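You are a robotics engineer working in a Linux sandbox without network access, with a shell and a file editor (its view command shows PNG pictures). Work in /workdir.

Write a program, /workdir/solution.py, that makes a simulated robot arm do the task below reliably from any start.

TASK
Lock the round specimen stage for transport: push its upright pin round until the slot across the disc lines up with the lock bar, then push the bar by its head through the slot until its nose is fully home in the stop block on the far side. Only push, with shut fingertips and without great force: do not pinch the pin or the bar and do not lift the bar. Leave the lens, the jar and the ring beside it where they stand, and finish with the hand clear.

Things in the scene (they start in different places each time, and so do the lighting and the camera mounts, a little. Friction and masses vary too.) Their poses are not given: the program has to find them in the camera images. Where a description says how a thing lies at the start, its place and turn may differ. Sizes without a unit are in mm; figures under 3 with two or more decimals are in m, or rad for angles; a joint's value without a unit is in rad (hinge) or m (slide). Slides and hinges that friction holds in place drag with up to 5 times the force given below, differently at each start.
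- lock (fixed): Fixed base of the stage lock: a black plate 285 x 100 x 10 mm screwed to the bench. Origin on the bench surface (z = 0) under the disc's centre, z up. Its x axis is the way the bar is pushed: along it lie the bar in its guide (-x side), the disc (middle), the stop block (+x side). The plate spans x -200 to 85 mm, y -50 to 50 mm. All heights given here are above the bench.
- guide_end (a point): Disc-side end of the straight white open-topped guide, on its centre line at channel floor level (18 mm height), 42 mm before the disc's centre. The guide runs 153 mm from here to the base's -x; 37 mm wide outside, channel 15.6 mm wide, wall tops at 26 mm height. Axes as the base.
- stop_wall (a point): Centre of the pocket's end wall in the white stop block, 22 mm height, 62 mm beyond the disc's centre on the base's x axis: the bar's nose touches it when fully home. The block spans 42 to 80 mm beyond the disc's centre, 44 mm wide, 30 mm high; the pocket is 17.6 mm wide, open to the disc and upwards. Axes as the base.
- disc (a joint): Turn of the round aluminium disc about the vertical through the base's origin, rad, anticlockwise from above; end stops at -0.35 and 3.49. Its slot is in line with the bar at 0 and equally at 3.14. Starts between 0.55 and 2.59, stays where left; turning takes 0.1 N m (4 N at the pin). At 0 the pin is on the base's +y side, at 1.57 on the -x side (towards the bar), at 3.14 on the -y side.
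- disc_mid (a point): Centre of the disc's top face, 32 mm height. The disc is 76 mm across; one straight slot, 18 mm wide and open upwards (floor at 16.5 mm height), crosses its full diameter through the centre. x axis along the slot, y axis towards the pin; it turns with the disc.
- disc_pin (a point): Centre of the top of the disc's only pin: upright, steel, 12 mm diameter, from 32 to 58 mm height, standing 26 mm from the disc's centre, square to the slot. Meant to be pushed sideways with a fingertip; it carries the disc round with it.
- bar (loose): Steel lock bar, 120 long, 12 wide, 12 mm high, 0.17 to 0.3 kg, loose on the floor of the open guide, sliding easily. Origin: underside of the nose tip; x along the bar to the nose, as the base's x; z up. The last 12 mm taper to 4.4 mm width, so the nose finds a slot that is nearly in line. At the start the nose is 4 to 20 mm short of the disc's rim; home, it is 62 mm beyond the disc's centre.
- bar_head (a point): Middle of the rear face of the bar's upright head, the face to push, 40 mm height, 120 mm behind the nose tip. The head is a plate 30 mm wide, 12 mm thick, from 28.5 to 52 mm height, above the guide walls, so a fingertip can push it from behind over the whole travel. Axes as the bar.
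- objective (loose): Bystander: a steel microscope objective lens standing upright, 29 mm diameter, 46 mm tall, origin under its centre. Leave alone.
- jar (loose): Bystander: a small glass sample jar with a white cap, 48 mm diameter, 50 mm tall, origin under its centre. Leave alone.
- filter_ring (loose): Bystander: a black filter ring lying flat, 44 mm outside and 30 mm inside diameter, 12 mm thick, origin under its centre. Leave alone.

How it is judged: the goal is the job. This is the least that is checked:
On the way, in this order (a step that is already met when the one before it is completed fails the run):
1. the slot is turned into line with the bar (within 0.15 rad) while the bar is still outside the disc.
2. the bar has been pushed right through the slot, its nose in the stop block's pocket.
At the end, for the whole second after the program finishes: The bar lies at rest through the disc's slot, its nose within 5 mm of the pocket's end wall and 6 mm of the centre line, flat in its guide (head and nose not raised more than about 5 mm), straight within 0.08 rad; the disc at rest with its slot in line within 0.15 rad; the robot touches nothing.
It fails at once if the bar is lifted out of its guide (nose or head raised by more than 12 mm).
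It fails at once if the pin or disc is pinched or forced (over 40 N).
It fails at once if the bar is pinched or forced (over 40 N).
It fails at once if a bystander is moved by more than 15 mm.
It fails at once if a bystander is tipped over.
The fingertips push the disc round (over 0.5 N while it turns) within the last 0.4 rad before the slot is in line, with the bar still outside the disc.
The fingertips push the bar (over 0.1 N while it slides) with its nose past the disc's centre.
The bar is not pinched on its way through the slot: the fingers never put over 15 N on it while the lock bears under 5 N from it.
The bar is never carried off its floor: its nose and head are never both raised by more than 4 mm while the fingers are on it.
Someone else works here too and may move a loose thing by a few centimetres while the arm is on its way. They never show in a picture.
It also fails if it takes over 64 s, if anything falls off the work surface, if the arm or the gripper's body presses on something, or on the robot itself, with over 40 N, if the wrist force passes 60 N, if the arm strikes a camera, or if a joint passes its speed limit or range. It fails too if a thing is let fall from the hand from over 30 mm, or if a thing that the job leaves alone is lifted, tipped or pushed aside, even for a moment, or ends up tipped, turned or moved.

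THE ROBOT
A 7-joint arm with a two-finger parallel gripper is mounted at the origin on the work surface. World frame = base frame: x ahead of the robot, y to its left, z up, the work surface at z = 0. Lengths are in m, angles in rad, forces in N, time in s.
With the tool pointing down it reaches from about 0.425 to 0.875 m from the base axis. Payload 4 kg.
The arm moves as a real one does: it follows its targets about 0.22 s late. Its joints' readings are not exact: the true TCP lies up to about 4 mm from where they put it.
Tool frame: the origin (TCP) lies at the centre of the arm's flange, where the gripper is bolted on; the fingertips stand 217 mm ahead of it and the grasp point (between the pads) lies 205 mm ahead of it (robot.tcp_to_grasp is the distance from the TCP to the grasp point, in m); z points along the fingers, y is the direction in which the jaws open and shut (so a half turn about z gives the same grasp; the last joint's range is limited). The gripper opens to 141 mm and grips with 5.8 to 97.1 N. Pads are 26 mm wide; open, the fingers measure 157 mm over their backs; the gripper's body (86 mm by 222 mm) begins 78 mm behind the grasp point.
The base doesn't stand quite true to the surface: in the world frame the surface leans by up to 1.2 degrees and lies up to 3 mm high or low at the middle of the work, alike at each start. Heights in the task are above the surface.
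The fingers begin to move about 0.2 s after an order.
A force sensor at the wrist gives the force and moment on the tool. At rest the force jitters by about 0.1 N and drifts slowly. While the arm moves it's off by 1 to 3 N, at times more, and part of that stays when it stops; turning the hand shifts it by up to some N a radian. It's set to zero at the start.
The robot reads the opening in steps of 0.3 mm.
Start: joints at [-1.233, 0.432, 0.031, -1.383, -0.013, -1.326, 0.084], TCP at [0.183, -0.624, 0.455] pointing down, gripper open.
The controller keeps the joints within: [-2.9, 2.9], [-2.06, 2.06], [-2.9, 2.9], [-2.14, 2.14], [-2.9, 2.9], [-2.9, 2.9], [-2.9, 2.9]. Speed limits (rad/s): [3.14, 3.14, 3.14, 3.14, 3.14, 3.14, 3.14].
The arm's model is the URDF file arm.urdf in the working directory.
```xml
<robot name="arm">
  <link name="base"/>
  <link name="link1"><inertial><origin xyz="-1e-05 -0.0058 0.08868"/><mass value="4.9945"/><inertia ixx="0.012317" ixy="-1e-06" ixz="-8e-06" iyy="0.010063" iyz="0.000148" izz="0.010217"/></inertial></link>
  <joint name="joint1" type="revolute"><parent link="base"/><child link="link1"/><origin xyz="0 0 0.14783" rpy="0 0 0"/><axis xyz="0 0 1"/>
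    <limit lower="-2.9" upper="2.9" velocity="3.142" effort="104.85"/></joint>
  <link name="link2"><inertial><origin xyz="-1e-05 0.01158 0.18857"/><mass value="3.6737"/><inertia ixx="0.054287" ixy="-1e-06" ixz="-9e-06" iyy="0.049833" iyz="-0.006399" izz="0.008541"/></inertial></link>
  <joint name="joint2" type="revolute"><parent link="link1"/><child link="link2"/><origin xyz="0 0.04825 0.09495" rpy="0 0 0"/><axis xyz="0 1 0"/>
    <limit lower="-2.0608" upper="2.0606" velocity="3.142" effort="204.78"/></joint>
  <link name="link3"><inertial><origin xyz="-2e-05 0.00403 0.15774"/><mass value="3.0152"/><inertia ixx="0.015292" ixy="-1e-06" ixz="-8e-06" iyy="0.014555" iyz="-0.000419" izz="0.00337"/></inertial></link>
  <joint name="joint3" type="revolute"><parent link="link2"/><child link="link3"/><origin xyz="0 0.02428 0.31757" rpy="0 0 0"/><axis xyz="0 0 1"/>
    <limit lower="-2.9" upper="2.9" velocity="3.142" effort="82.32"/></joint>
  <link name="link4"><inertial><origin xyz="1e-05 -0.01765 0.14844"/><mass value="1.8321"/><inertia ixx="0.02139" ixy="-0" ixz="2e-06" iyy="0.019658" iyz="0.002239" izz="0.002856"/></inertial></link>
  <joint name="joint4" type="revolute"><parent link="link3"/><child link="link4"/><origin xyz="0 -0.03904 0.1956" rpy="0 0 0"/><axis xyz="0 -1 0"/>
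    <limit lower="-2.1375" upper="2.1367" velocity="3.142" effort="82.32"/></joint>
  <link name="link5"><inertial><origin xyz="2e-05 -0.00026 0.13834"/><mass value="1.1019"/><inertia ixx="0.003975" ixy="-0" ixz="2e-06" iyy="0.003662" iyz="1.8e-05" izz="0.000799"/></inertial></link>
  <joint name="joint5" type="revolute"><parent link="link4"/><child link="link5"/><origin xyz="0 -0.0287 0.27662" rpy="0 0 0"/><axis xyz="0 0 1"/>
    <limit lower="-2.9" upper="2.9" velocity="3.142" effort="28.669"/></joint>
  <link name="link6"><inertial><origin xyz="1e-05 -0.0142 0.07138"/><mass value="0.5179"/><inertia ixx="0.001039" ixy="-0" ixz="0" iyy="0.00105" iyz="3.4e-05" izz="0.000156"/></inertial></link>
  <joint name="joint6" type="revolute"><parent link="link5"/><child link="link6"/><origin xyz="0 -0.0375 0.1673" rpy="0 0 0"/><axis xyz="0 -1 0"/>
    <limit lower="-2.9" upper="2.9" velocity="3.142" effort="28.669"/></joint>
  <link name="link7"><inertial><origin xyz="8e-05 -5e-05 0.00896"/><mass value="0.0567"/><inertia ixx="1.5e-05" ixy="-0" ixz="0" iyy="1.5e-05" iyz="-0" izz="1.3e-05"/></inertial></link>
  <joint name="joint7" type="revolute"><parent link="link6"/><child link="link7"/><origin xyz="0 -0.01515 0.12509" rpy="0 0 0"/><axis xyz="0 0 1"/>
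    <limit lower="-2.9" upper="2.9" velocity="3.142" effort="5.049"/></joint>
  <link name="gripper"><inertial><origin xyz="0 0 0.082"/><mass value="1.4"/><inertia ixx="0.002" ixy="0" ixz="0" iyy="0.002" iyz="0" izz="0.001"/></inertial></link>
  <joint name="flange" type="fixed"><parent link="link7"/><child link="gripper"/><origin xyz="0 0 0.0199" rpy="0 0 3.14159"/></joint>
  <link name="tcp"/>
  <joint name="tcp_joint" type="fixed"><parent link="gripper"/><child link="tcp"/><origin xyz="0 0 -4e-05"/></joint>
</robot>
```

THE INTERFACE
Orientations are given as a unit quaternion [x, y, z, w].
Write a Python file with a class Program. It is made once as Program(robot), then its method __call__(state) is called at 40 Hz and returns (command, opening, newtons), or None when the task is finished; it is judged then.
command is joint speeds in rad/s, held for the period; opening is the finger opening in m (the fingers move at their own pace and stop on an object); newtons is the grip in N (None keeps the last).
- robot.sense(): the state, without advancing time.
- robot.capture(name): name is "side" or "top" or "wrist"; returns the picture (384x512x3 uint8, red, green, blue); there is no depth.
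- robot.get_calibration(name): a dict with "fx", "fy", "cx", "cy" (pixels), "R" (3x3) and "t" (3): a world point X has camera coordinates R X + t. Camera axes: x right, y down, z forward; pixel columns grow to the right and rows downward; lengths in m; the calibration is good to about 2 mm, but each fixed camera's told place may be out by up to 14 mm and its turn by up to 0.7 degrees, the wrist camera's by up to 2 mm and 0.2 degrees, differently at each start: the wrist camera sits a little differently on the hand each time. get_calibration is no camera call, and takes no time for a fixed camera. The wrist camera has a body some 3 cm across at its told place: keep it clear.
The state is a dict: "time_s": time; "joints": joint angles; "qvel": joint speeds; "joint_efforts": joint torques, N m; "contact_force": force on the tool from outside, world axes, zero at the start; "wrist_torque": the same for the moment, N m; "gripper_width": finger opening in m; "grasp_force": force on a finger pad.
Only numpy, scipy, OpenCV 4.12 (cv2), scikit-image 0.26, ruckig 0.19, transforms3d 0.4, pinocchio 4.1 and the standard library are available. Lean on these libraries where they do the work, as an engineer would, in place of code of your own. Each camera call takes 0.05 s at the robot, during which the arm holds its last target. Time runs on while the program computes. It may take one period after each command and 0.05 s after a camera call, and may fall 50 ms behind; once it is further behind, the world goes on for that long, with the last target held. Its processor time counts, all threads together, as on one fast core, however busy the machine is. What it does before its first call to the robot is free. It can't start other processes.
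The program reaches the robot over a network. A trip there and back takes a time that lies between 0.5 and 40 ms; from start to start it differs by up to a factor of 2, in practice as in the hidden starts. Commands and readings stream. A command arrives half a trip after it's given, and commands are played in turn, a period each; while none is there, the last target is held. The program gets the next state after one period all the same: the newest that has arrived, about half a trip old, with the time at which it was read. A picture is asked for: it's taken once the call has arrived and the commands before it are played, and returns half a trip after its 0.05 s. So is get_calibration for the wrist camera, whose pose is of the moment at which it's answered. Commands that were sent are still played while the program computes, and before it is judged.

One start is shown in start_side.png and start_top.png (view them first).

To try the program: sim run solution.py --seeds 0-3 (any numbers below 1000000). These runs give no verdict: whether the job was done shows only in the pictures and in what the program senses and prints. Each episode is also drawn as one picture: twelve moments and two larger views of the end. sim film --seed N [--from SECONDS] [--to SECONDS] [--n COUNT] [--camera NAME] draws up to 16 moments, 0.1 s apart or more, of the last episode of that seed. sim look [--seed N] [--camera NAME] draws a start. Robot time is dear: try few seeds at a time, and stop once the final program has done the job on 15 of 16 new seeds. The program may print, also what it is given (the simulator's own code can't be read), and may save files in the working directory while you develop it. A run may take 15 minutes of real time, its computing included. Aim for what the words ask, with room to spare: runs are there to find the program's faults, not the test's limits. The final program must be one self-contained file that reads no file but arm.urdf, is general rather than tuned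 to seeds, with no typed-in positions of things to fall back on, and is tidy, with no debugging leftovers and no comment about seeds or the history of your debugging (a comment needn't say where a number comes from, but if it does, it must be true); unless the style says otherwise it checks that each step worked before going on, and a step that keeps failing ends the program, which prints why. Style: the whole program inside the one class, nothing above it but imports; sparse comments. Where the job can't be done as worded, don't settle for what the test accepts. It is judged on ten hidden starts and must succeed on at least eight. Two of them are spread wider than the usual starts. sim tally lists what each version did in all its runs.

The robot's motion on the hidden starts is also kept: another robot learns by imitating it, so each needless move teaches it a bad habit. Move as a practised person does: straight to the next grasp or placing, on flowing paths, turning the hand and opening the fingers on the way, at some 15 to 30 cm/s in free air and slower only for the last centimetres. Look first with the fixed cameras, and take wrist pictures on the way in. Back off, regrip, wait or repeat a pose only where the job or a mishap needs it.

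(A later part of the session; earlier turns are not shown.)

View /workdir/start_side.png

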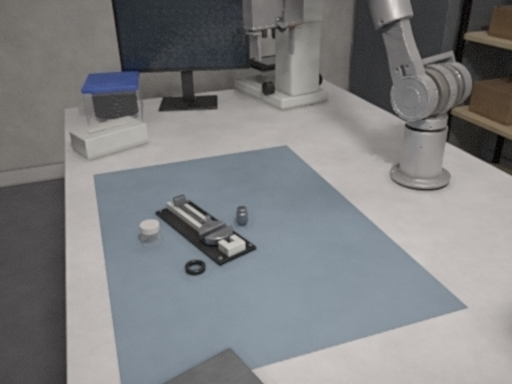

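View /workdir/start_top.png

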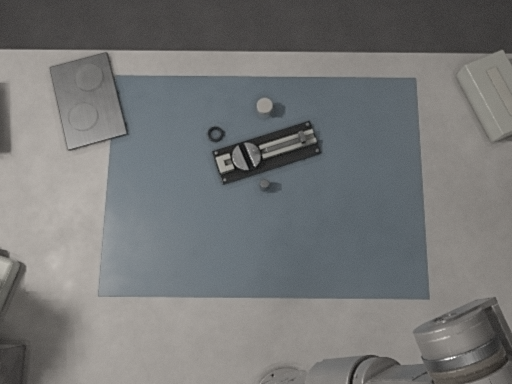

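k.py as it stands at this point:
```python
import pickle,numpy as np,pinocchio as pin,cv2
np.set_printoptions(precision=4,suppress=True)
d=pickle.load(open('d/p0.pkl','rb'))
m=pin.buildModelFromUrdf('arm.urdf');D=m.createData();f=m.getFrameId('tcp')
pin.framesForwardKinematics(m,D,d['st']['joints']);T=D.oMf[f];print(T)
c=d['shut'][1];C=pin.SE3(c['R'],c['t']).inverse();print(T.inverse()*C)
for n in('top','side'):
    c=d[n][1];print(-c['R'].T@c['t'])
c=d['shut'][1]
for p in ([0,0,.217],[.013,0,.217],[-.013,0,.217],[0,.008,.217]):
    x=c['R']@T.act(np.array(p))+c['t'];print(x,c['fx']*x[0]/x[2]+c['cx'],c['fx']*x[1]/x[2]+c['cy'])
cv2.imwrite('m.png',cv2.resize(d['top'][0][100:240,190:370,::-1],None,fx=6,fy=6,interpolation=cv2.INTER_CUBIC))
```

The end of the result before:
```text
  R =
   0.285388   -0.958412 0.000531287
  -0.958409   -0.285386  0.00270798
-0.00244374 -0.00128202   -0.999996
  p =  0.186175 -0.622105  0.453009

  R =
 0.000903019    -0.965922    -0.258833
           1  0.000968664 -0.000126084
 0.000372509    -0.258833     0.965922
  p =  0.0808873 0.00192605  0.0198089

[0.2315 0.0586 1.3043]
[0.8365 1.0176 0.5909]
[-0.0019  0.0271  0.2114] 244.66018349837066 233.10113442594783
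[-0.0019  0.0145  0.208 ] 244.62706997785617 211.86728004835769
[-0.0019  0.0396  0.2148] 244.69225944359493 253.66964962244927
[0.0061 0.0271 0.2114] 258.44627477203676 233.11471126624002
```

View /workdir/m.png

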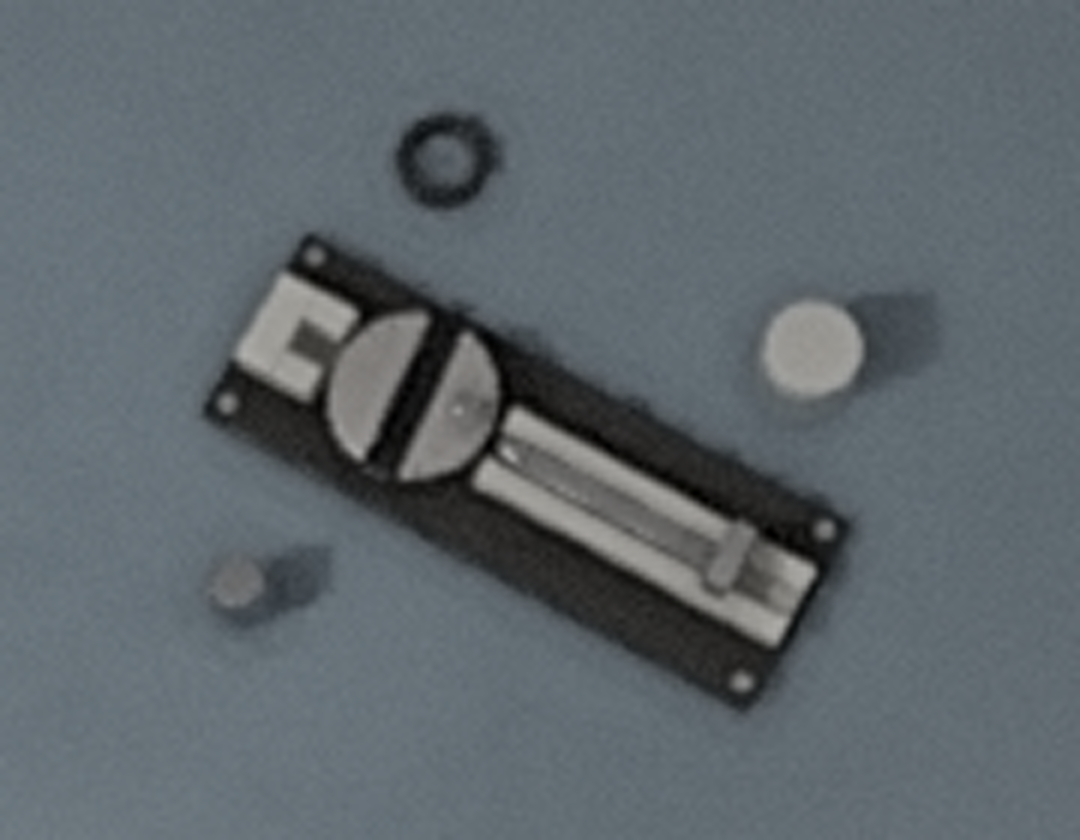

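```bash
cd /workdir; cat > p1.py <<'E'
import numpy as np, pickle, cv2, pinocchio as pin, time
def rz(a): return np.array([[np.cos(a),-np.sin(a),0],[np.sin(a),np.cos(a),0],[0,0,1]])
def proj(c,P):
    X=P@c['R'].T+c['t']; return np.stack([c['fx']*X[...,0]/X[...,2]+c['cx'],c['fy']*X[...,1]/X[...,2]+c['cy']],-1)
def samp(g,uv): return cv2.remap(g,uv.astype(np.float32),None,cv2.INTER_LINEAR,borderMode=cv2.BORDER_REPLICATE)
def coarse(img,c):
    g=cv2.GaussianBlur(img.astype(np.float32).mean(2),(0,0),.8); h=.004
    x,y=np.meshgrid(np.arange(-.208,.0931,h),np.arange(-.056,.0561,h))
    t=np.full(x.shape,.5,np.float32); t[(x>-.2)&(x<.085)&(abs(y)<.05)]=0
    t[(x>-.195)&(x<-.042)&(abs(y)<.0185)]=.8; t[(x>.042)&(x<.08)&(abs(y)<.022)]=1; t[np.hypot(x,y)<.038]=.65
    a=np.arange(-.55,.55,h); G=np.stack([*np.meshgrid(a,a),np.full((len(a),)*2,.02)],-1); best=[]
    for yaw in np.arange(0,2*np.pi,np.pi/45):
        W=G@rz(yaw).T+[.65,0,0]
        _,s,_,(i,j)=cv2.minMaxLoc(cv2.matchTemplate(samp(g,proj(c,W)),t,cv2.TM_CCOEFF_NORMED))
        best.append((s,yaw,W[j+14,i+52]))
    s,yaw,p=max(best,key=lambda b:b[0]); p=p*[1,1,0]
    A=np.arange(-np.pi/2,np.pi/2,.02); r=np.linspace(-.03,.03,21)
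    L=np.stack([np.outer(np.cos(A),r),np.outer(np.sin(A),r),np.full((len(A),21),.03)],-1)
    phi=A[samp(g,proj(c,L@rz(yaw).T+p)).mean(1).argmin()]
    return s,yaw,p,phi
class Program:
    def __init__(s, robot):
        s.r=robot; s.m=pin.buildModelFromUrdf('arm.urdf'); s.D=s.m.createData(); s.f=s.m.getFrameId('tcp'); s.g=s.run(); s.log=[]; s.pics=[]
    def fk(s,q):
        pin.framesForwardKinematics(s.m,s.D,q); return s.D.oMf[s.f]*pin.SE3(np.eye(3),np.array([0,0,.217]))
    def go(s,to,T):
        a=s.pose.copy()
        for u in np.linspace(0,1,int(T*40)+1)[1:]:
            s.pose=a+(to-a)*(u**3*(10-15*u+6*u*u)); q=s.q.copy()
            R=rz(s.pose[3])@np.diag([1,-1,-1.])
            for _ in range(2):
                J=pin.computeFrameJacobian(s.m,s.D,q,s.f,pin.LOCAL_WORLD_ALIGNED); M=s.D.oMf[s.f] if 0 else None
                pin.framesForwardKinematics(s.m,s.D,q); M=s.D.oMf[s.f]
                e=np.r_[s.pose[:3]+[0,0,.217]-M.translation,pin.log3(R@M.rotation.T)]
                k=[0,1,3,4,5,6]; q[k]+=np.linalg.solve(J[:,k],e)
            v=np.clip((q-s.q)*40,-2,2); s.q+=v/40; yield v
    def shot(s,name):
        yield from s.go(s.pose,.6)
        t=s.st['time_s']; im=s.r.capture('wrist'); c=s.r.get_calibration('wrist'); s.pics.append((name,im,c,s.st))
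        print(name,t,np.round(s.st['joints']-s.q,4),np.round((s.fk(s.st['joints']).translation-s.pose[:3])*1e3,2))
    def run(s):
        s.q=s.st['joints'].copy(); T=s.fk(s.q); s.pose=np.r_[T.translation,np.arctan2(T.rotation[1,0],T.rotation[0,0])]
        top=(s.r.capture('top'),s.r.get_calibration('top'))
        sc,yaw,p,phi=coarse(*top); print(sc,yaw,p,phi); sg=np.sign(phi)
        P=lambda f,x,y,z:np.r_[p+rz(yaw+f)@[x,y,z],yaw+f-np.pi/2]
        yield from s.go(P(phi,-.022,sg*.026,.13),3.5); yield from s.shot('hi')
        yield from s.go(P(phi,-.022,sg*.026,.075),.7); yield from s.shot('lo')
        yield from s.go(P(0,-.015,sg*.026,.072),1.5); yield from s.shot('end')
        yield from s.go(P(0,-.12,0,.075),1); yield from s.shot('mid')
        yield from s.go(P(0,-.19,0,.072),1); yield from s.shot('head')
        pickle.dump(dict(top=top,pics=s.pics,log=s.log,est=(yaw,p,phi)),open(f'd/p1_{int(yaw*100)}_{int(p[0]*1000)}.pkl','wb'))
    def __call__(s,st):
        s.st=st; v=next(s.g,None)
        if v is not None: s.log.append((st,s.q.copy()))
        return None if v is None else (v,0.,40)
E
python -c "
import p1,pickle,time
d=pickle.load(open('d/p0.pkl','rb'));t=time.time();print(p1.coarse(*d['top']),time.time()-t)" && sim run p1.py --seeds 2-3 && python -c "
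import pickle,glob,cv2,numpy as np
R=[]
for f in sorted(glob.glob('d/p1_*')):
    d=pickle.load(open(f,'rb'));R+=[p[1] for p in d['pics']]+[d['top'][0]]
cv2.imwrite('m.png',np.vstack([np.hstack(R[i:i+3]) for i in range(0,len(R),3)])[...,::-1])"
```

View /workdir/m.png

```text
(0.7176485657691956, np.float64(1.0471975511965976), array([0.60291412, 0.06644486, 0.        ]), np.float64(-1.4707963267948965)) 3.3415703773498535
seed 2: ran (13.24 s, 0.78 s of it while the program computed)
  peaks (forces smoothed over 0.04 s; joint_speed as a share of its limit): {'wrist_N': 2.04, 'joint_speed': 0.43}
  printed:
    0.6281126737594604 1.1868238913561442 [0.60731221 0.00646164 0.        ] 1.0892036732051058
    hi 4.9333 [-0.0051 -0.0002 -0.0036  0.0049 -0.0008 -0.0025 -0.0019] [ 1.47 -5.43  2.22]
    lo 6.3167 [-0.0033 -0.0003 -0.0036  0.0051 -0.0001 -0.0027 -0.002 ] [ 1.84 -4.18  2.2 ]
    end 8.4917 [-0.0035  0.0002 -0.0036  0.005  -0.0011 -0.0026 -0.0013] [ 2.   -4.3   1.82]
    mid 10.175 [-0.0029 -0.     -0.0022  0.0038  0.0002 -0.0023 -0.0019] [ 0.88 -3.04  1.44]
    head 11.8583 [-0.0029 -0.     -0.0041  0.005  -0.0005 -0.0026 -0.0019] [ 0.68 -4.47  1.96]
seed 3: ran (13.24 s, 0.74 s of it while the program computed)
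  peaks (forces smoothed over 0.04 s; joint_speed as a share of its limit): {'wrist_N': 2.13, 'joint_speed': 0.45}
  printed:
    0.709810197353363 1.6755160819145565 [0.47048444 0.1198923  0.        ] -1.2107963267948962
    hi 4.9 [-0.0046 -0.0001 -0.0034  0.0049 -0.0005 -0.0026 -0.0018] [ 2.5  -3.42  1.94]
    lo 6.2833 [-0.0034 -0.0003 -0.0034  0.0051 -0.0002 -0.0027 -0.0019] [ 2.76 -2.69  1.92]
    end 8.475 [-0.0034 -0.     -0.0034  0.0046 -0.0001 -0.0023 -0.0024] [ 2.62 -2.95  1.68]
    mid 10.1583 [-0.003   0.     -0.0019  0.005  -0.0004 -0.0027 -0.0018] [ 2.22 -2.35  1.74]
    head 11.8417 [-0.003  -0.0001 -0.0043  0.0049 -0.     -0.0024 -0.0019] [ 1.54 -3.83  1.82]
seed 2 drawn, picture: /workdir/pics/film_3_2.png
seed 3 drawn, picture: /workdir/pics/film_3_3.png
2 run
```

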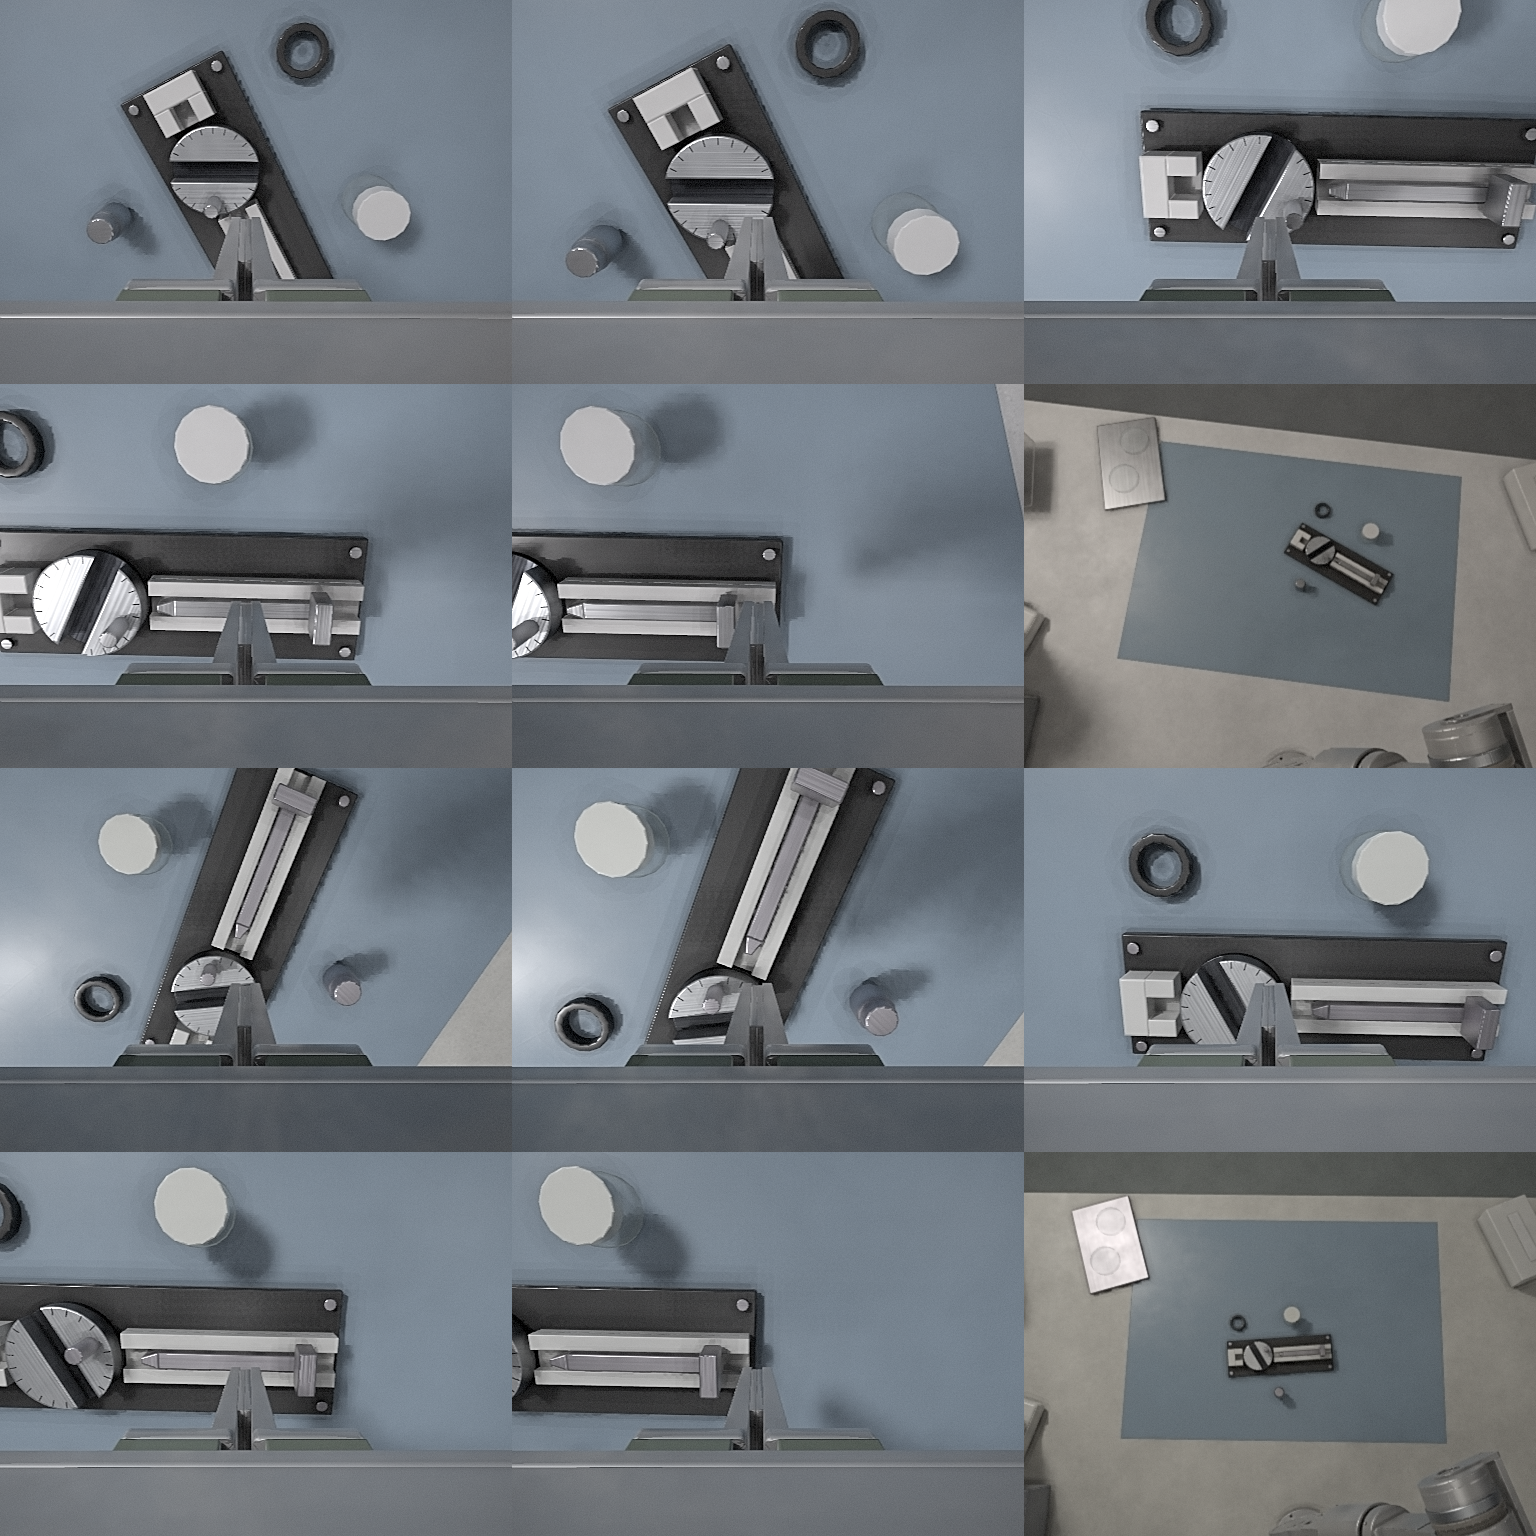

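```bash
cd /workdir; cat > k.py <<'E'
import pickle,numpy as np,pinocchio as pin,cv2,glob
import matplotlib; 
E
python k.py 2>&1 | tail -1
cat > k.py <<'E'
import pickle,numpy as np,pinocchio as pin,cv2,glob
np.set_printoptions(precision=4,suppress=True,linewidth=170)
m=pin.buildModelFromUrdf('arm.urdf');D=m.createData();f=m.getFrameId('tcp')
def fk(q): pin.framesForwardKinematics(m,D,q);return D.oMf[f].copy()
R=[]
for fn in sorted(glob.glob('d/p1_*')):
    d=pickle.load(open(fn,'rb'))
    for n,im,c,st in d['pics']:
        X=fk(st['joints']).inverse()*pin.SE3(c['R'],c['t']).inverse();print(n,X.translation*1e3,pin.rpy.matrixToRpy(X.rotation),c['fx'],c['cx'],c['cy'])
    R.append(d)
    L=d['log']
    for i in list(range(0,24,2))+list(range(24,170,8)):
        st,q=L[i];print(st['time_s'],st['joints']-q,st['qvel'][[0,3,6]],st['contact_force'])
a=R[0]['pics'][2][1][90:300,100:512];b=R[1]['pics'][2][1][120:330,100:512]
cv2.imwrite('m.png',cv2.resize(np.vstack([a,b])[...,::-1],None,fx=3.5,fy=3.5,interpolation=cv2.INTER_CUBIC))
E
python k.py
```

View /workdir/m.png

```text
ModuleNotFoundError: No module named 'matplotlib'
hi [81.2825  1.448  19.786 ] [-0.2617 -0.0004  1.569 ] 364.30973368211875 247.97855519511035 186.41923504677982
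lo [80.8753  1.913  19.873 ] [-0.2619 -0.0004  1.5699] 364.30973368211875 247.97855519511035 186.41923504677982
end [80.8802  1.9193 19.6837] [-0.2616 -0.0004  1.5699] 364.30973368211875 247.97855519511035 186.41923504677982
mid [80.9122  2.006  19.7761] [-0.2617 -0.0004  1.57  ] 364.30973368211875 247.97855519511035 186.41923504677982
head [80.8903  1.8693 19.8047] [-0.2618 -0.0005  1.5698] 364.30973368211875 247.97855519511035 186.41923504677982
0.0 [-0.0009  0.0017  0.      0.0028  0.0016 -0.0034 -0.0013] [-0.0046 -0.0019 -0.0025] [0. 0. 0.]
0.8833 [-0.0011  0.0018 -0.0001  0.0029  0.0016 -0.0035 -0.0012] [-0.0008 -0.0001  0.0012] [-0.0301 -0.1978 -0.0051]
0.9333 [-0.0014  0.0021 -0.0001  0.0034  0.0015 -0.0037 -0.0008] [-0.002  -0.0027  0.0004] [-0.6942 -0.24    0.0376]
0.9833 [-0.002   0.0024 -0.0001  0.0044  0.0012 -0.0042 -0.0001] [0.0013 0.0025 0.0033] [-0.5132 -0.0631  0.0887]
1.0333 [-0.0032  0.0029 -0.0001  0.0063  0.0008 -0.005   0.0013] [ 0.0004 -0.0013  0.0004] [-0.1058 -0.084   0.1401]
1.0833 [-0.0049  0.0039 -0.0002  0.0091  0.0004 -0.0062  0.0033] [ 0.0029 -0.0023 -0.0006] [-0.031  -0.5276  0.1799]
1.1333 [-0.0073  0.0056 -0.0006  0.0129  0.0003 -0.0077  0.0061] [-0.0019 -0.0012  0.0015] [-0.3073 -0.4625  0.1354]
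1.1833 [-0.0105  0.0077 -0.0012  0.0179 -0.0001 -0.0092  0.0089] [ 0.0001 -0.0007 -0.0204] [-0.6419 -0.5838 -0.2744]
1.2333 [-0.0145  0.0102 -0.0018  0.0238 -0.0004 -0.0109  0.0123] [ 0.0058 -0.0257 -0.0311] [-0.7969 -0.494   0.4177]
1.2833 [-0.019   0.0131 -0.0023  0.0296 -0.0006 -0.0132  0.0161] [ 0.0132 -0.0512 -0.0419] [-0.3958 -0.7561  0.3094]
1.3333 [-0.0241  0.0164 -0.0027  0.0354 -0.0007 -0.0158  0.0203] [ 0.0225 -0.0756 -0.0545] [-0.484  -0.7599 -0.4037]
1.3833 [-0.0299  0.0199 -0.0029  0.0416 -0.0009 -0.0185  0.0249] [ 0.0291 -0.0957 -0.0702] [-0.2518 -0.6288 -0.4683]
1.4333 [-0.0364  0.0236 -0.0031  0.0479 -0.0011 -0.0214  0.0298] [ 0.0386 -0.1199 -0.0856] [-0.0643 -0.7342 -0.6712]
1.6333 [-0.0591  0.0381 -0.0042  0.0738 -0.0023 -0.033   0.0502] [ 0.1741 -0.2231 -0.1653] [-0.2555 -0.7201 -0.345 ]
1.8333 [-0.0841  0.0494 -0.0043  0.0946 -0.0035 -0.0425  0.0682] [ 0.2666 -0.3157 -0.2429] [ 0.0517 -0.5607 -0.4603]
2.0333 [-0.1149  0.0539 -0.0043  0.1049 -0.0036 -0.0481  0.0796] [ 0.3773 -0.377  -0.3015] [-0.7354  0.2831 -0.1403]
2.2333 [-0.1473  0.0489 -0.0043  0.1013 -0.0034 -0.0494  0.0832] [ 0.5039 -0.393  -0.3329] [-0.9076  0.9794 -0.501 ]
2.4333 [-0.1755  0.0335 -0.0043  0.0839 -0.0029 -0.047   0.0799] [ 0.624  -0.3486 -0.3344] [-1.274   0.6673  0.2183]
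2.6333 [-0.1925  0.0099 -0.0043  0.0554 -0.002  -0.0419  0.0744] [ 0.7163 -0.2568 -0.3182] [-0.6799  0.0912  0.2558]
2.8333 [-0.1928 -0.0166 -0.0043  0.0216 -0.0009 -0.0344  0.0713] [ 0.7502 -0.1299 -0.3072] [-1.5591  2.1991 -1.3736]
3.0333 [-0.1758 -0.0441 -0.0043 -0.0102  0.0005 -0.025   0.0711] [ 0.727   0.0007 -0.3095] [-0.2811  1.6091  0.8446]
3.2333 [-0.1446 -0.058  -0.0043 -0.0392  0.0021 -0.0149  0.0709] [ 0.6476  0.1059 -0.3067] [-0.5112 -0.0703 -0.6838]
3.4333 [-0.1088 -0.0606 -0.0043 -0.0507  0.0035 -0.006   0.0664] [ 0.494   0.1783 -0.3026] [-1.5657  3.0242  0.1311]
3.6333 [-0.0761 -0.0538 -0.0042 -0.0497  0.0034 -0.0005  0.0547] [ 0.3734  0.1974 -0.2695] [-1.4939  1.9555  0.0649]
3.8333 [-0.0473 -0.0404 -0.0042 -0.0381  0.0027  0.0028  0.0387] [ 0.2377  0.1914 -0.195 ] [-1.9382  3.0092  0.6545]
4.0333 [-0.0272 -0.022  -0.0042 -0.0196  0.0011  0.002   0.0219] [ 0.1295  0.1278 -0.1287] [-0.601   2.2205 -0.579 ]
4.2333 [-0.0129 -0.008  -0.0042 -0.0045  0.0003 -0.0007  0.0072] [ 0.0595  0.0623 -0.0621] [-1.9679  2.5364  0.1133]
4.4333 [-0.0065 -0.0017 -0.0042  0.0028 -0.     -0.0021 -0.0001] [ 0.0072  0.0184 -0.0155] [-1.6232  2.4806  0.0638]
4.6333 [-0.0098 -0.0004 -0.0043  0.0045 -0.0001 -0.0025 -0.0017] [-0.0187  0.0054 -0.0018] [-1.7773  2.5705  0.1881]
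4.8333 [-0.0059 -0.0002 -0.0036  0.0049 -0.0007 -0.0025 -0.0019] [ 0.011  -0.0005 -0.0008] [-1.3885  2.6312 -0.041 ]
5.1167 [-0.0036 -0.0025 -0.0036  0.0075 -0.0006 -0.0074 -0.002 ] [ 0.0048 -0.0014 -0.0002] [-1.8709  2.0097 -0.192 ]
hi [80.6427  1.8015 19.7838] [-0.2617 -0.0004  1.5693] 364.30973368211875 247.97855519511035 186.41923504677982
lo [80.8785  1.9404 19.8554] [-0.2618 -0.0003  1.5699] 364.30973368211875 247.97855519511035 186.41923504677982
end [80.937   1.9132 19.7353] [-0.2617 -0.0004  1.5699] 364.30973368211875 247.97855519511035 186.41923504677982
mid [80.8695  1.9235 19.7988] [-0.2618 -0.0004  1.5698] 364.30973368211875 247.97855519511035 186.41923504677982
head [80.8783  1.9717 19.8035] [-0.2619 -0.0003  1.5699] 364.30973368211875 247.97855519511035 186.41923504677982
0.0 [-0.0009  0.0017  0.      0.0028  0.0017 -0.0034 -0.0013] [-0.0057 -0.0015 -0.0027] [0. 0. 0.]
0.85 [-0.0011  0.0018 -0.0001  0.003   0.0015 -0.0035 -0.0014] [ 0.0028 -0.0008 -0.0001] [-0.589  -0.2625 -0.2714]
0.9 [-0.0013  0.0022 -0.0001  0.0036  0.0015 -0.0038 -0.0016] [-0.0025  0.0006  0.0002] [-0.3685 -0.0745 -0.245 ]
0.95 [-0.0019  0.0027 -0.0001  0.005   0.0012 -0.0044 -0.002 ] [ 0.0013  0.0029 -0.0001] [-0.5182 -0.2237 -0.5195]
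1.0 [-0.0028  0.0036 -0.0001  0.0074  0.0007 -0.0054 -0.0028] [ 0.0009 -0.0026  0.0011] [-0.4326 -0.1333 -0.3779]
1.05 [-0.0043  0.0051 -0.0002  0.0109  0.0004 -0.0069 -0.0039] [ 0.0039 -0.0009  0.0011] [-0.2462 -0.0676 -0.6695]
1.1 [-0.0063  0.0074 -0.0006  0.0159  0.0002 -0.0086 -0.0055] [-0.0006  0.0019  0.0024] [-0.254   0.0169 -0.3711]
1.15 [-0.009   0.0104 -0.0012  0.0223 -0.0002 -0.0104 -0.0077] [-0.001  -0.009  -0.0011] [-0.5457 -0.1427 -0.356 ]
1.2 [-0.0124  0.0139 -0.0018  0.0293 -0.0005 -0.0127 -0.0097] [ 0.003  -0.0407  0.0165] [-0.3738 -0.6032 -0.249 ]
1.25 [-0.0163  0.0179 -0.0023  0.0365 -0.0007 -0.0155 -0.0121] [ 0.0089 -0.0705  0.0251] [-0.6587 -0.4623 -0.0549]
1.3 [-0.0208  0.0224 -0.0027  0.0441 -0.001  -0.0186 -0.0148] [ 0.0171 -0.096   0.0328] [-0.7186 -0.6116 -0.2776]
1.35 [-0.0257  0.0273 -0.0029  0.0521 -0.0012 -0.0219 -0.0179] [ 0.0245 -0.1256  0.0403] [-0.7056 -0.7059  0.1491]
1.4 [-0.0313  0.0323 -0.0031  0.0605 -0.0014 -0.0253 -0.0213] [ 0.0342 -0.1539  0.0512] [-0.2786 -0.7528 -0.4504]
1.6 [-0.0529  0.0535 -0.0042  0.0951 -0.003  -0.039  -0.038 ] [ 0.1605 -0.2888  0.1056] [-0.8648 -1.3201  0.6748]
1.8 [-0.0773  0.0724 -0.0042  0.1249 -0.0049 -0.0497 -0.0605] [ 0.2314 -0.4177  0.1862] [-0.5114 -1.0166 -0.354 ]
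2.0 [-0.1104  0.0852 -0.0043  0.1433 -0.0056 -0.055  -0.089 ] [ 0.3452 -0.5134  0.2922] [-1.1405 -0.3966  0.4994]
2.2 [-0.1505  0.0885 -0.0043  0.1464 -0.0058 -0.0545 -0.1246] [ 0.4876 -0.5549  0.4131] [-0.7624 -0.0894 -0.3858]
2.4 [-0.1942  0.0792 -0.0044  0.1333 -0.0055 -0.0502 -0.1657] [ 0.6553 -0.5352  0.5665] [-0.8439 -0.9558  1.6233]
2.6 [-0.2328  0.0559 -0.0044  0.1054 -0.0047 -0.0451 -0.2033] [ 0.822  -0.4531  0.7258] [-0.4844 -0.2365 -1.3806]
2.8 [-0.2526  0.0215 -0.0044  0.0675 -0.0033 -0.0413 -0.2239] [ 0.9449 -0.3205  0.8455] [-0.437  -0.8414 -0.8839]
3.0 [-0.242  -0.0149 -0.0044  0.0276 -0.0019 -0.0374 -0.2174] [ 0.986  -0.1647  0.8712] [-1.19   -0.1898 -0.932 ]
3.2 [-0.2031 -0.046  -0.0043 -0.0053 -0.0002 -0.0312 -0.1869] [ 0.8672 -0.0179  0.7898] [-0.4428  0.632  -0.3991]
3.4 [-0.1567 -0.0583 -0.0044 -0.0305  0.0015 -0.0231 -0.1433] [0.7082 0.0706 0.6437] [-1.5    -0.3142 -0.9505]
3.6 [-0.1092 -0.0557 -0.0043 -0.0367  0.0029 -0.0145 -0.0999] [0.5204 0.1355 0.4654] [-1.1734  0.4028  0.0045]
3.8 [-0.0677 -0.0438 -0.0043 -0.0311  0.0023 -0.0084 -0.0622] [0.3471 0.1321 0.3085] [-0.0726  1.1434 -0.5526]
4.0 [-0.0357 -0.0267 -0.0043 -0.0177  0.0013 -0.0049 -0.0331] [0.1892 0.1155 0.1725] [-0.23   -0.1619  0.1028]
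4.2 [-0.0153 -0.01   -0.0043 -0.0038  0.0003 -0.0033 -0.0133] [0.0811 0.056  0.0766] [ 0.1852  0.2378 -0.347 ]
4.4 [-0.0075 -0.0022 -0.0043  0.0029 -0.     -0.0028 -0.0042] [0.0021 0.0163 0.02  ] [-0.7852  0.022  -0.047 ]
4.6 [-0.0094 -0.0004 -0.0063  0.0044 -0.0006 -0.0027 -0.0022] [0.0179 0.0032 0.0027] [-0.7846 -0.8564 -0.0117]
4.8 [-0.005  -0.0001 -0.0035  0.0049 -0.0005 -0.0026 -0.002 ] [0.0023 0.001  0.0004] [-0.9158  0.1936 -0.5245]
5.0833 [-0.0036 -0.003  -0.0035  0.0077 -0.0004 -0.0083 -0.002 ] [0.0033 0.0009 0.0001] [-0.6504 -0.3761 -0.4334]
```

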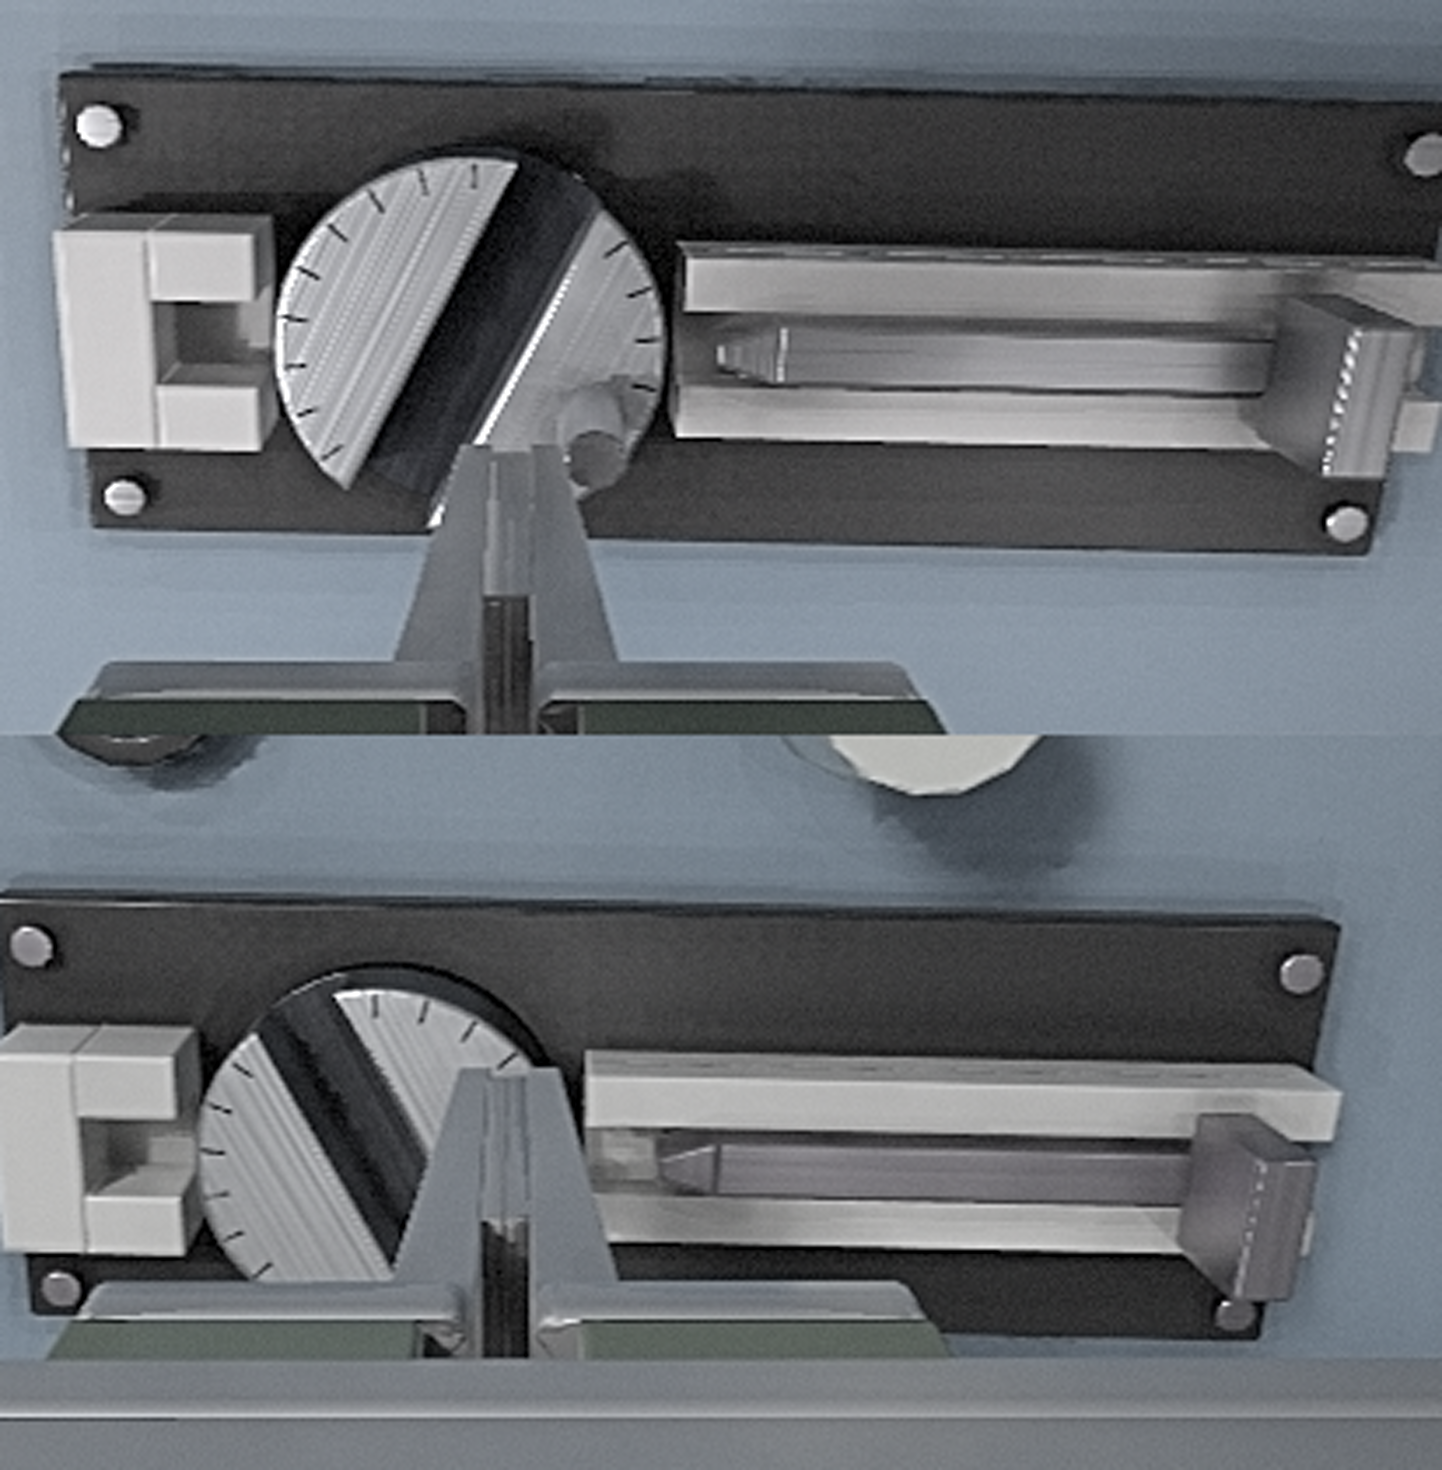

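```bash
cd /workdir; cat > k.py <<'E'
import pickle,numpy as np,pinocchio as pin,cv2,glob
from scipy.optimize import least_squares
from scipy.signal import lfilter
np.set_printoptions(precision=4,suppress=True,linewidth=170)
print(pickle.load(open('d/p0.pkl','rb'))['st']['joints'])
m=pin.buildModelFromUrdf('arm.urdf');D=m.createData();f=m.getFrameId('tcp')
def tip(q): pin.framesForwardKinematics(m,D,q);return D.oMf[f].act(np.array([0,0,.217]))
for fn in sorted(glob.glob('d/p1_*')):
    L=pickle.load(open(fn,'rb'))['log']
    t=np.array([l[0]['time_s'] for l in L]);Q=np.array([l[0]['joints'] for l in L]);C=np.array([l[1] for l in L]);print(Q[0])
    t[0]=t[1]-.025
    for i in np.where(np.diff(t)>.03)[0]: t[i]=t[i+1]-.025
    tt=np.arange(t[0]-1,t[-1],.005);Cf=np.stack([np.interp(tt,t,C[:,j]) for j in range(7)],1)-C[0]
    def pred(p):
        a=np.exp(-.005/max(abs(p[1]),1e-4));F=lfilter([1-a],[1,-a],Cf,axis=0)
        return np.stack([np.interp(t-p[0],tt,F[:,j]) for j in range(7)],1)+C[0]+p[2:]
    r=least_squares(lambda p:(pred(p)-Q)[30:].ravel(),np.r_[.2,.05,np.zeros(7)]);print(r.x)
    P=pred(r.x)
    for i in range(30,len(t),9): print(round(t[i],2),(tip(Q[i])-tip(P[i]))*1e3,(Q[i]-P[i])*1e3,round(np.linalg.norm(tip(Q[i])-tip(Q[i-1]))*40,3))
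E
python k.py
```

```text
[-1.2297  0.4325  0.0342 -1.3883 -0.0133 -1.3234  0.086 ]
[-1.2296  0.4325  0.0343 -1.3883 -0.0132 -1.3234  0.086 ]
[ 0.1515  0.1045 -0.0033 -0.0001 -0.0038  0.0046 -0.0003 -0.0027 -0.0023]
1.58 [-3.3272 -1.1137  0.1408] [-4.8107 -0.3522 -0.3904 -0.3095 -0.6281  0.5495 -0.0294] 0.117
1.81 [-1.1188 -0.4658  0.2289] [-0.6289 -0.4312 -0.4497 -0.3278 -1.6325  0.4558 -0.1728] 0.178
2.03 [-0.3656 -0.4508  0.4225] [ 0.4731 -0.2985 -0.5036  0.3527 -1.5548  0.1143 -0.1471] 0.248
2.26 [-0.2088 -0.7276  0.648 ] [ 0.384  -0.1733 -0.5078  1.1016 -1.5412 -0.2437  0.2128] 0.313
2.48 [-0.1371 -1.0594  0.8562] [-0.0714 -0.158  -0.5302  1.6755 -1.479  -0.4943 -0.1089] 0.36
2.71 [-0.1337 -1.3654  0.9815] [-0.7942 -0.3084 -0.5319  1.8442 -1.4134 -0.5922 -1.2381] 0.385
2.93 [-0.0943 -1.6115  2.602 ] [-1.5846 -3.8269 -0.513   1.461  -1.164  -0.7046 -3.0182] 0.384
3.16 [-1.5052  0.3114  2.3985] [ 0.0985 -6.9273 -0.4761 -3.066  -0.0398 -0.6557 -4.6221] 0.369
3.38 [-1.8568  3.3356  1.8491] [ 4.6449 -7.5967 -0.2517 -5.5181  1.7121 -0.3517 -4.4892] 0.324
3.61 [-2.4365  3.3998  1.8949] [ 4.8696 -7.9287 -0.417  -6.2954  2.0772 -0.0628 -4.1659] 0.248
3.83 [-1.8185  3.3158  1.8509] [ 4.98   -7.3024 -0.3395 -5.9206  1.8156  1.6359 -2.6022] 0.178
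4.06 [-0.5243  0.7849  0.7402] [ 1.2935 -2.8352 -0.3411 -2.3785  0.6883  1.5051 -0.1242] 0.095
4.28 [-0.2632 -0.5676  0.1442] [-0.7482 -0.7977 -0.373  -0.8641  0.332   0.6182  0.5649] 0.039
4.51 [-0.0855 -1.6758  0.0735] [-2.5094 -0.1654 -0.3973 -0.0857  0.2265  0.2065  0.4461] 0.007
4.73 [-0.0098 -3.2136  0.0808] [-4.915   0.0321 -0.1994  0.1829 -0.4307  0.1493  0.3285] 0.031
5.04 [ 0.2224 -0.4341  0.155 ] [-0.7248 -0.0697  0.2405  0.2617 -0.464   0.1271  0.4149] 0.026
5.27 [0.1534 0.0439 0.0873] [ 0.0697  0.5196  0.2339  1.0078 -0.4285 -1.138   0.405 ] 0.01
5.49 [2.0145 0.3429 0.7841] [ 0.0559  0.7144  0.2213  3.2475  0.3915  0.5136 -0.2954] 0.117
5.72 [0.229  0.524  0.4941] [-0.0386  0.0436  0.266   1.6062  1.3167 -1.9654 -0.1762] 0.1
5.94 [0.2391 0.2984 0.4373] [-0.0392 -0.192   0.2607  0.9895  0.5633 -1.1106  0.1996] 0.018
6.17 [0.3696 0.2267 0.2895] [-0.0451 -0.1663  0.2587  0.593   0.3004 -0.094   0.3416] 0.003
6.47 [0.2681 0.2012 0.0943] [-0.0484  0.0364  0.2593  0.3823  0.2214  0.0689  0.4128] 0.001
6.69 [ 0.1963  0.065  -0.0398] [-0.2408  0.1823  0.2452  0.2486  0.1833  0.1818  2.7099] 0.003
6.92 [-0.2465  0.0038 -1.5209] [-0.3133  2.5777  0.2535  0.1286  0.118   0.2639  5.4587] 0.024
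7.14 [-0.8676 -0.1185 -3.6479] [-0.4243  6.2008  0.2487  0.1742 -0.0178  0.156   3.1139] 0.037
7.37 [-0.7766 -0.2595 -3.6708] [-0.5484  6.5124  0.2575  0.4888 -0.2518 -0.0128 -1.9629] 0.046
7.59 [-0.7033 -0.3733 -3.576 ] [-0.6107  6.5505  0.2434  0.6776 -0.4779 -0.1511  0.4142] 0.039
7.82 [-0.6681 -0.4015 -3.5002] [-0.5814  6.5068  0.258   0.7254 -0.6583 -0.1941 -0.8845] 0.021
8.04 [-0.641  -0.3495 -3.0237] [-0.446   5.5224  0.2389  0.4273 -0.704  -0.0737  1.0436] 0.01
8.27 [ 0.0485 -0.2075 -0.864 ] [-0.2652  1.7877  0.244   0.4247 -0.7283  0.0705  1.675 ] 0.007
8.57 [ 0.2315 -0.152  -0.0799] [-0.175   0.3776  0.2324  0.3342 -0.726   0.0766  1.0702] 0.002
8.8 [0.2687 0.2492 0.0883] [ 0.1795  0.0512  0.252   0.3546 -0.0913  0.0911  1.3477] 0.001
9.02 [0.3119 5.0392 0.0198] [ 6.7816 -0.1373  1.3054  0.1374  1.1484  0.2851 -1.0703] 0.068
9.25 [0.4376 1.8606 0.0089] [ 1.9218  0.1668  0.9425  0.5016  0.7097 -0.0384 -0.7055] 0.196
9.48 [-0.4298 -4.3875  0.1337] [-4.4205  0.2644 -3.4159  0.414   0.4243  0.7421  0.8544] 0.176
9.7 [ 0.5132  0.5956 -0.3813] [-0.5597  0.184   1.3769 -0.5497  0.4967  1.9899  1.532 ] 0.003
9.93 [ 0.0437  1.2219 -0.4558] [ 0.2217  0.1555  1.6073 -0.7731  0.5004  0.7097  0.4447] 0.001
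10.15 [-0.0654  1.2572 -0.4438] [ 0.3019  0.1313  1.5812 -0.7832  0.4824  0.3992  0.3386] 0.002
10.46 [-0.25    1.0851 -0.4592] [-0.0752  0.15    1.6074 -0.7878  0.523   0.0043  0.2281] 0.002
10.68 [1.0144 0.8792 0.7387] [ 0.719  -0.0755  0.7655  2.1228  0.4991 -1.5096 -0.7471] 0.043
10.91 [1.4207 1.8152 0.7219] [ 3.1047  0.0077  0.2509  2.1365  0.3749 -1.0502 -0.3185] 0.141
11.13 [-0.8613 -3.5817  0.3118] [-4.1739  0.2299 -2.1533  0.9563 -0.2482 -0.7368  1.1596] 0.107
11.36 [-0.1359 -1.1786  0.1514] [-1.1236  0.1831 -0.8643  0.5993 -0.1557 -0.2097  1.5329] 0.025
11.58 [ 0.0528 -0.5269  0.123 ] [ 0.0509  0.1193 -0.8467  0.4199 -0.1358  0.0301  0.6052] 0.002
11.81 [ 0.1151 -0.2531  0.0917] [ 0.3007  0.1081 -0.6011  0.3425 -0.1444  0.0476  0.4166] 0.003
[-1.2296  0.4325  0.0343 -1.3883 -0.0131 -1.3234  0.086 ]
[ 0.1474  0.1101 -0.0035 -0.0009 -0.0038  0.0041 -0.0005 -0.0023 -0.002 ]
1.55 [-3.7727 -1.1672 -0.1442] [-5.4604  0.2225 -0.4996 -0.1268 -0.5754  0.1699  0.7167] 0.113
1.78 [-1.7743 -0.7191  0.0799] [-1.7138  0.0001 -0.3884 -0.0749 -1.891   0.1806  0.9136] 0.181
2.0 [-1.3424 -0.8875  0.3733] [-1.0806 -0.0386 -0.4656  0.5449 -2.1372 -0.1407  1.7911] 0.259
2.22 [-0.9423 -1.1287  0.6851] [-0.8554 -0.1166 -0.4756  1.2312 -2.1186 -0.4781  2.8549] 0.328
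2.45 [-0.5344 -1.3921  0.9475] [-0.825  -0.2288 -0.5051  1.8044 -2.0716 -0.6736  2.8228] 0.379
2.68 [-0.1713 -1.6684  1.1211] [-1.2006 -0.3663 -0.5506  2.1712 -1.9983 -0.7071  2.3268] 0.405
2.9 [ 0.2108 -1.7812  1.2196] [-1.5988 -0.6455 -0.5556  2.2131 -1.9475 -0.6572  1.2124] 0.407
3.12 [ 1.1055 -0.3542  2.3355] [ 1.8229 -3.8609 -0.6018  1.8275 -1.7883 -0.756  -0.0426] 0.387
3.35 [-0.9766  0.9383  1.8413] [ 2.9059 -6.6986 -0.444  -2.4294 -0.3369 -0.6897 -0.7844] 0.329
3.58 [-2.5355  1.2424  1.2199] [ 2.986  -7.2175 -0.4742 -4.8344  1.3991 -0.6068 -0.5944] 0.264
3.8 [-2.8536  1.2193  1.2757] [ 3.4927 -7.3916 -0.4586 -5.3049  1.3791 -0.4592 -0.1003] 0.185
4.03 [-1.7468  0.851   1.0026] [ 2.616  -4.7679 -0.4409 -3.1459  0.9135 -0.323  -0.2046] 0.107
4.25 [-0.4259 -0.0459  0.172 ] [ 0.3231 -0.8071 -0.466  -0.5275  0.4877 -0.3655 -0.228 ] 0.041
4.47 [ 0.3299 -1.8131 -0.112 ] [-3.6837  0.5629 -0.4729  0.4386  0.4067 -0.3827  0.0498] 0.011
4.7 [ 0.5283 -1.5759 -0.1322] [-3.4193  0.8764 -0.1515  0.7632  0.0563 -0.3081  0.1226] 0.031
5.01 [ 0.3294  0.1108 -0.0679] [-0.3652  0.8088  0.3769  0.8777  0.0154 -0.3542  0.1575] 0.014
5.23 [ 1.0213  0.6123 -0.0023] [0.2347 1.2763 0.3687 1.6586 0.0413 0.6113 0.1167] 0.017
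5.46 [2.2712 1.2747 0.4545] [0.2359 1.6303 0.3578 3.5607 1.0431 1.3597 0.187 ] 0.116
5.68 [0.4203 0.5647 0.2141] [ 0.0189  0.8852  0.402   1.9935  0.8132 -1.7024  0.0521] 0.099
5.91 [0.305  0.43   0.0802] [-0.0042  0.7516  0.419   1.4046  0.4679 -1.1597  0.0486] 0.019
6.13 [0.4249 0.4714 0.0158] [ 0.0701  0.7026  0.4088  1.1297  0.369  -0.35    0.0885] 0.003
6.45 [ 0.3095  0.458  -0.1066] [ 0.0935  0.841   0.4165  0.9595  0.3819 -0.2972  0.0821] 0.0
6.68 [ 0.0801  0.3377 -0.2943] [ 0.0107  0.9705  0.3946  0.5727  0.3693 -0.2175 -1.0165] 0.003
6.9 [-2.286  -0.2332 -1.6754] [ 0.1141  1.1204  0.3987 -3.3748  0.5725  0.3389 -4.1349] 0.015
7.12 [-1.6353 -0.0955 -1.7247] [ 0.1068  1.0321  0.4013 -3.6405  0.366   2.5871 -2.5385] 0.04
7.35 [-1.7247 -0.1264 -1.77  ] [ 0.0535  0.9265  0.436  -3.8754  0.3874  2.6911  1.4128] 0.05
7.58 [-1.7788 -0.1715 -1.8044] [ 0.0038  0.8174  0.4342 -4.0921  0.3869  2.8467 -1.4751] 0.042
7.8 [-1.7867 -0.1728 -1.838 ] [ 0.0039  0.8169  0.4523 -4.1615  0.36    2.9304 -0.1003] 0.023
8.02 [-1.5543 -0.0774 -1.5933] [ 0.0474  0.9426  0.4445 -3.2235  0.3971  1.9834 -1.3597] 0.012
8.25 [-0.2794  0.3067 -0.6054] [ 0.0534  0.8788  0.4274 -0.3734  0.4169  0.4975 -1.3334] 0.006
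8.56 [ 0.102   0.4364 -0.3079] [ 0.0473  0.9011  0.4514  0.55    0.434  -0.0485 -0.5015] 0.001
8.78 [ 0.2219  0.6964 -0.2341] [ 0.4398  1.0323  0.4716  0.9716  0.4459 -0.2755 -0.4544] 0.001
9.01 [ 0.1891  4.2874 -1.0944] [ 6.6286  4.6928  1.0095  4.0069  0.6193 -2.3543 -1.7881] 0.075
9.23 [ 0.4129  0.9657 -0.7315] [ 1.441   3.1139  0.4906  2.4385 -0.4442 -1.6721 -0.822 ] 0.189
9.46 [ 0.4342 -4.085  -0.42  ] [-3.4929  2.951  -4.0756  2.5251 -1.1778 -1.9158  1.4888] 0.17
9.68 [ 0.4215 -1.8681 -0.222 ] [-1.3944  1.7891 -1.6614  1.6093 -1.4253 -0.8822  1.5375] 0.018
9.91 [ 0.5374  0.7899 -0.1957] [-0.1853  1.0993  1.7233  1.1476 -0.1979 -0.4452  0.2643] 0.017
10.13 [ 0.4422  1.2176 -0.1988] [ 0.3402  0.9468  1.9266  0.9702  0.0954 -0.4492  0.0682] 0.002
10.44 [ 0.4567  0.9071 -0.189 ] [ 0.0257  0.8851  1.4171  0.9059  0.4643 -0.1575 -0.1323] 0.006
10.67 [-0.2006  0.5954  0.0628] [ 0.1348 -0.4478  0.7667 -0.3201  0.586  -0.2452 -1.2058] 0.047
10.89 [-0.6958  2.3951  0.5598] [ 4.1516 -2.452   0.3385 -1.7597  0.905  -0.1485 -0.6944] 0.135
11.12 [-0.3492 -2.8728  0.1218] [-3.6686 -0.2465 -2.713  -0.1263  1.1935  0.7719  0.7977] 0.111
11.34 [ 0.4596 -0.6502 -0.1632] [-1.2858  0.6248 -0.5733  0.5074  1.0998  1.1924  1.0721] 0.024
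11.57 [ 0.3537 -0.0249 -0.1738] [ 0.0413  0.8412 -0.5035  0.7794  0.8542  0.2067  0.2083] 0.003
11.79 [ 0.3133  0.0917 -0.1619] [ 0.4548  0.8998 -0.5114  0.8654  0.5412 -0.135   0.0371] 0.001
```

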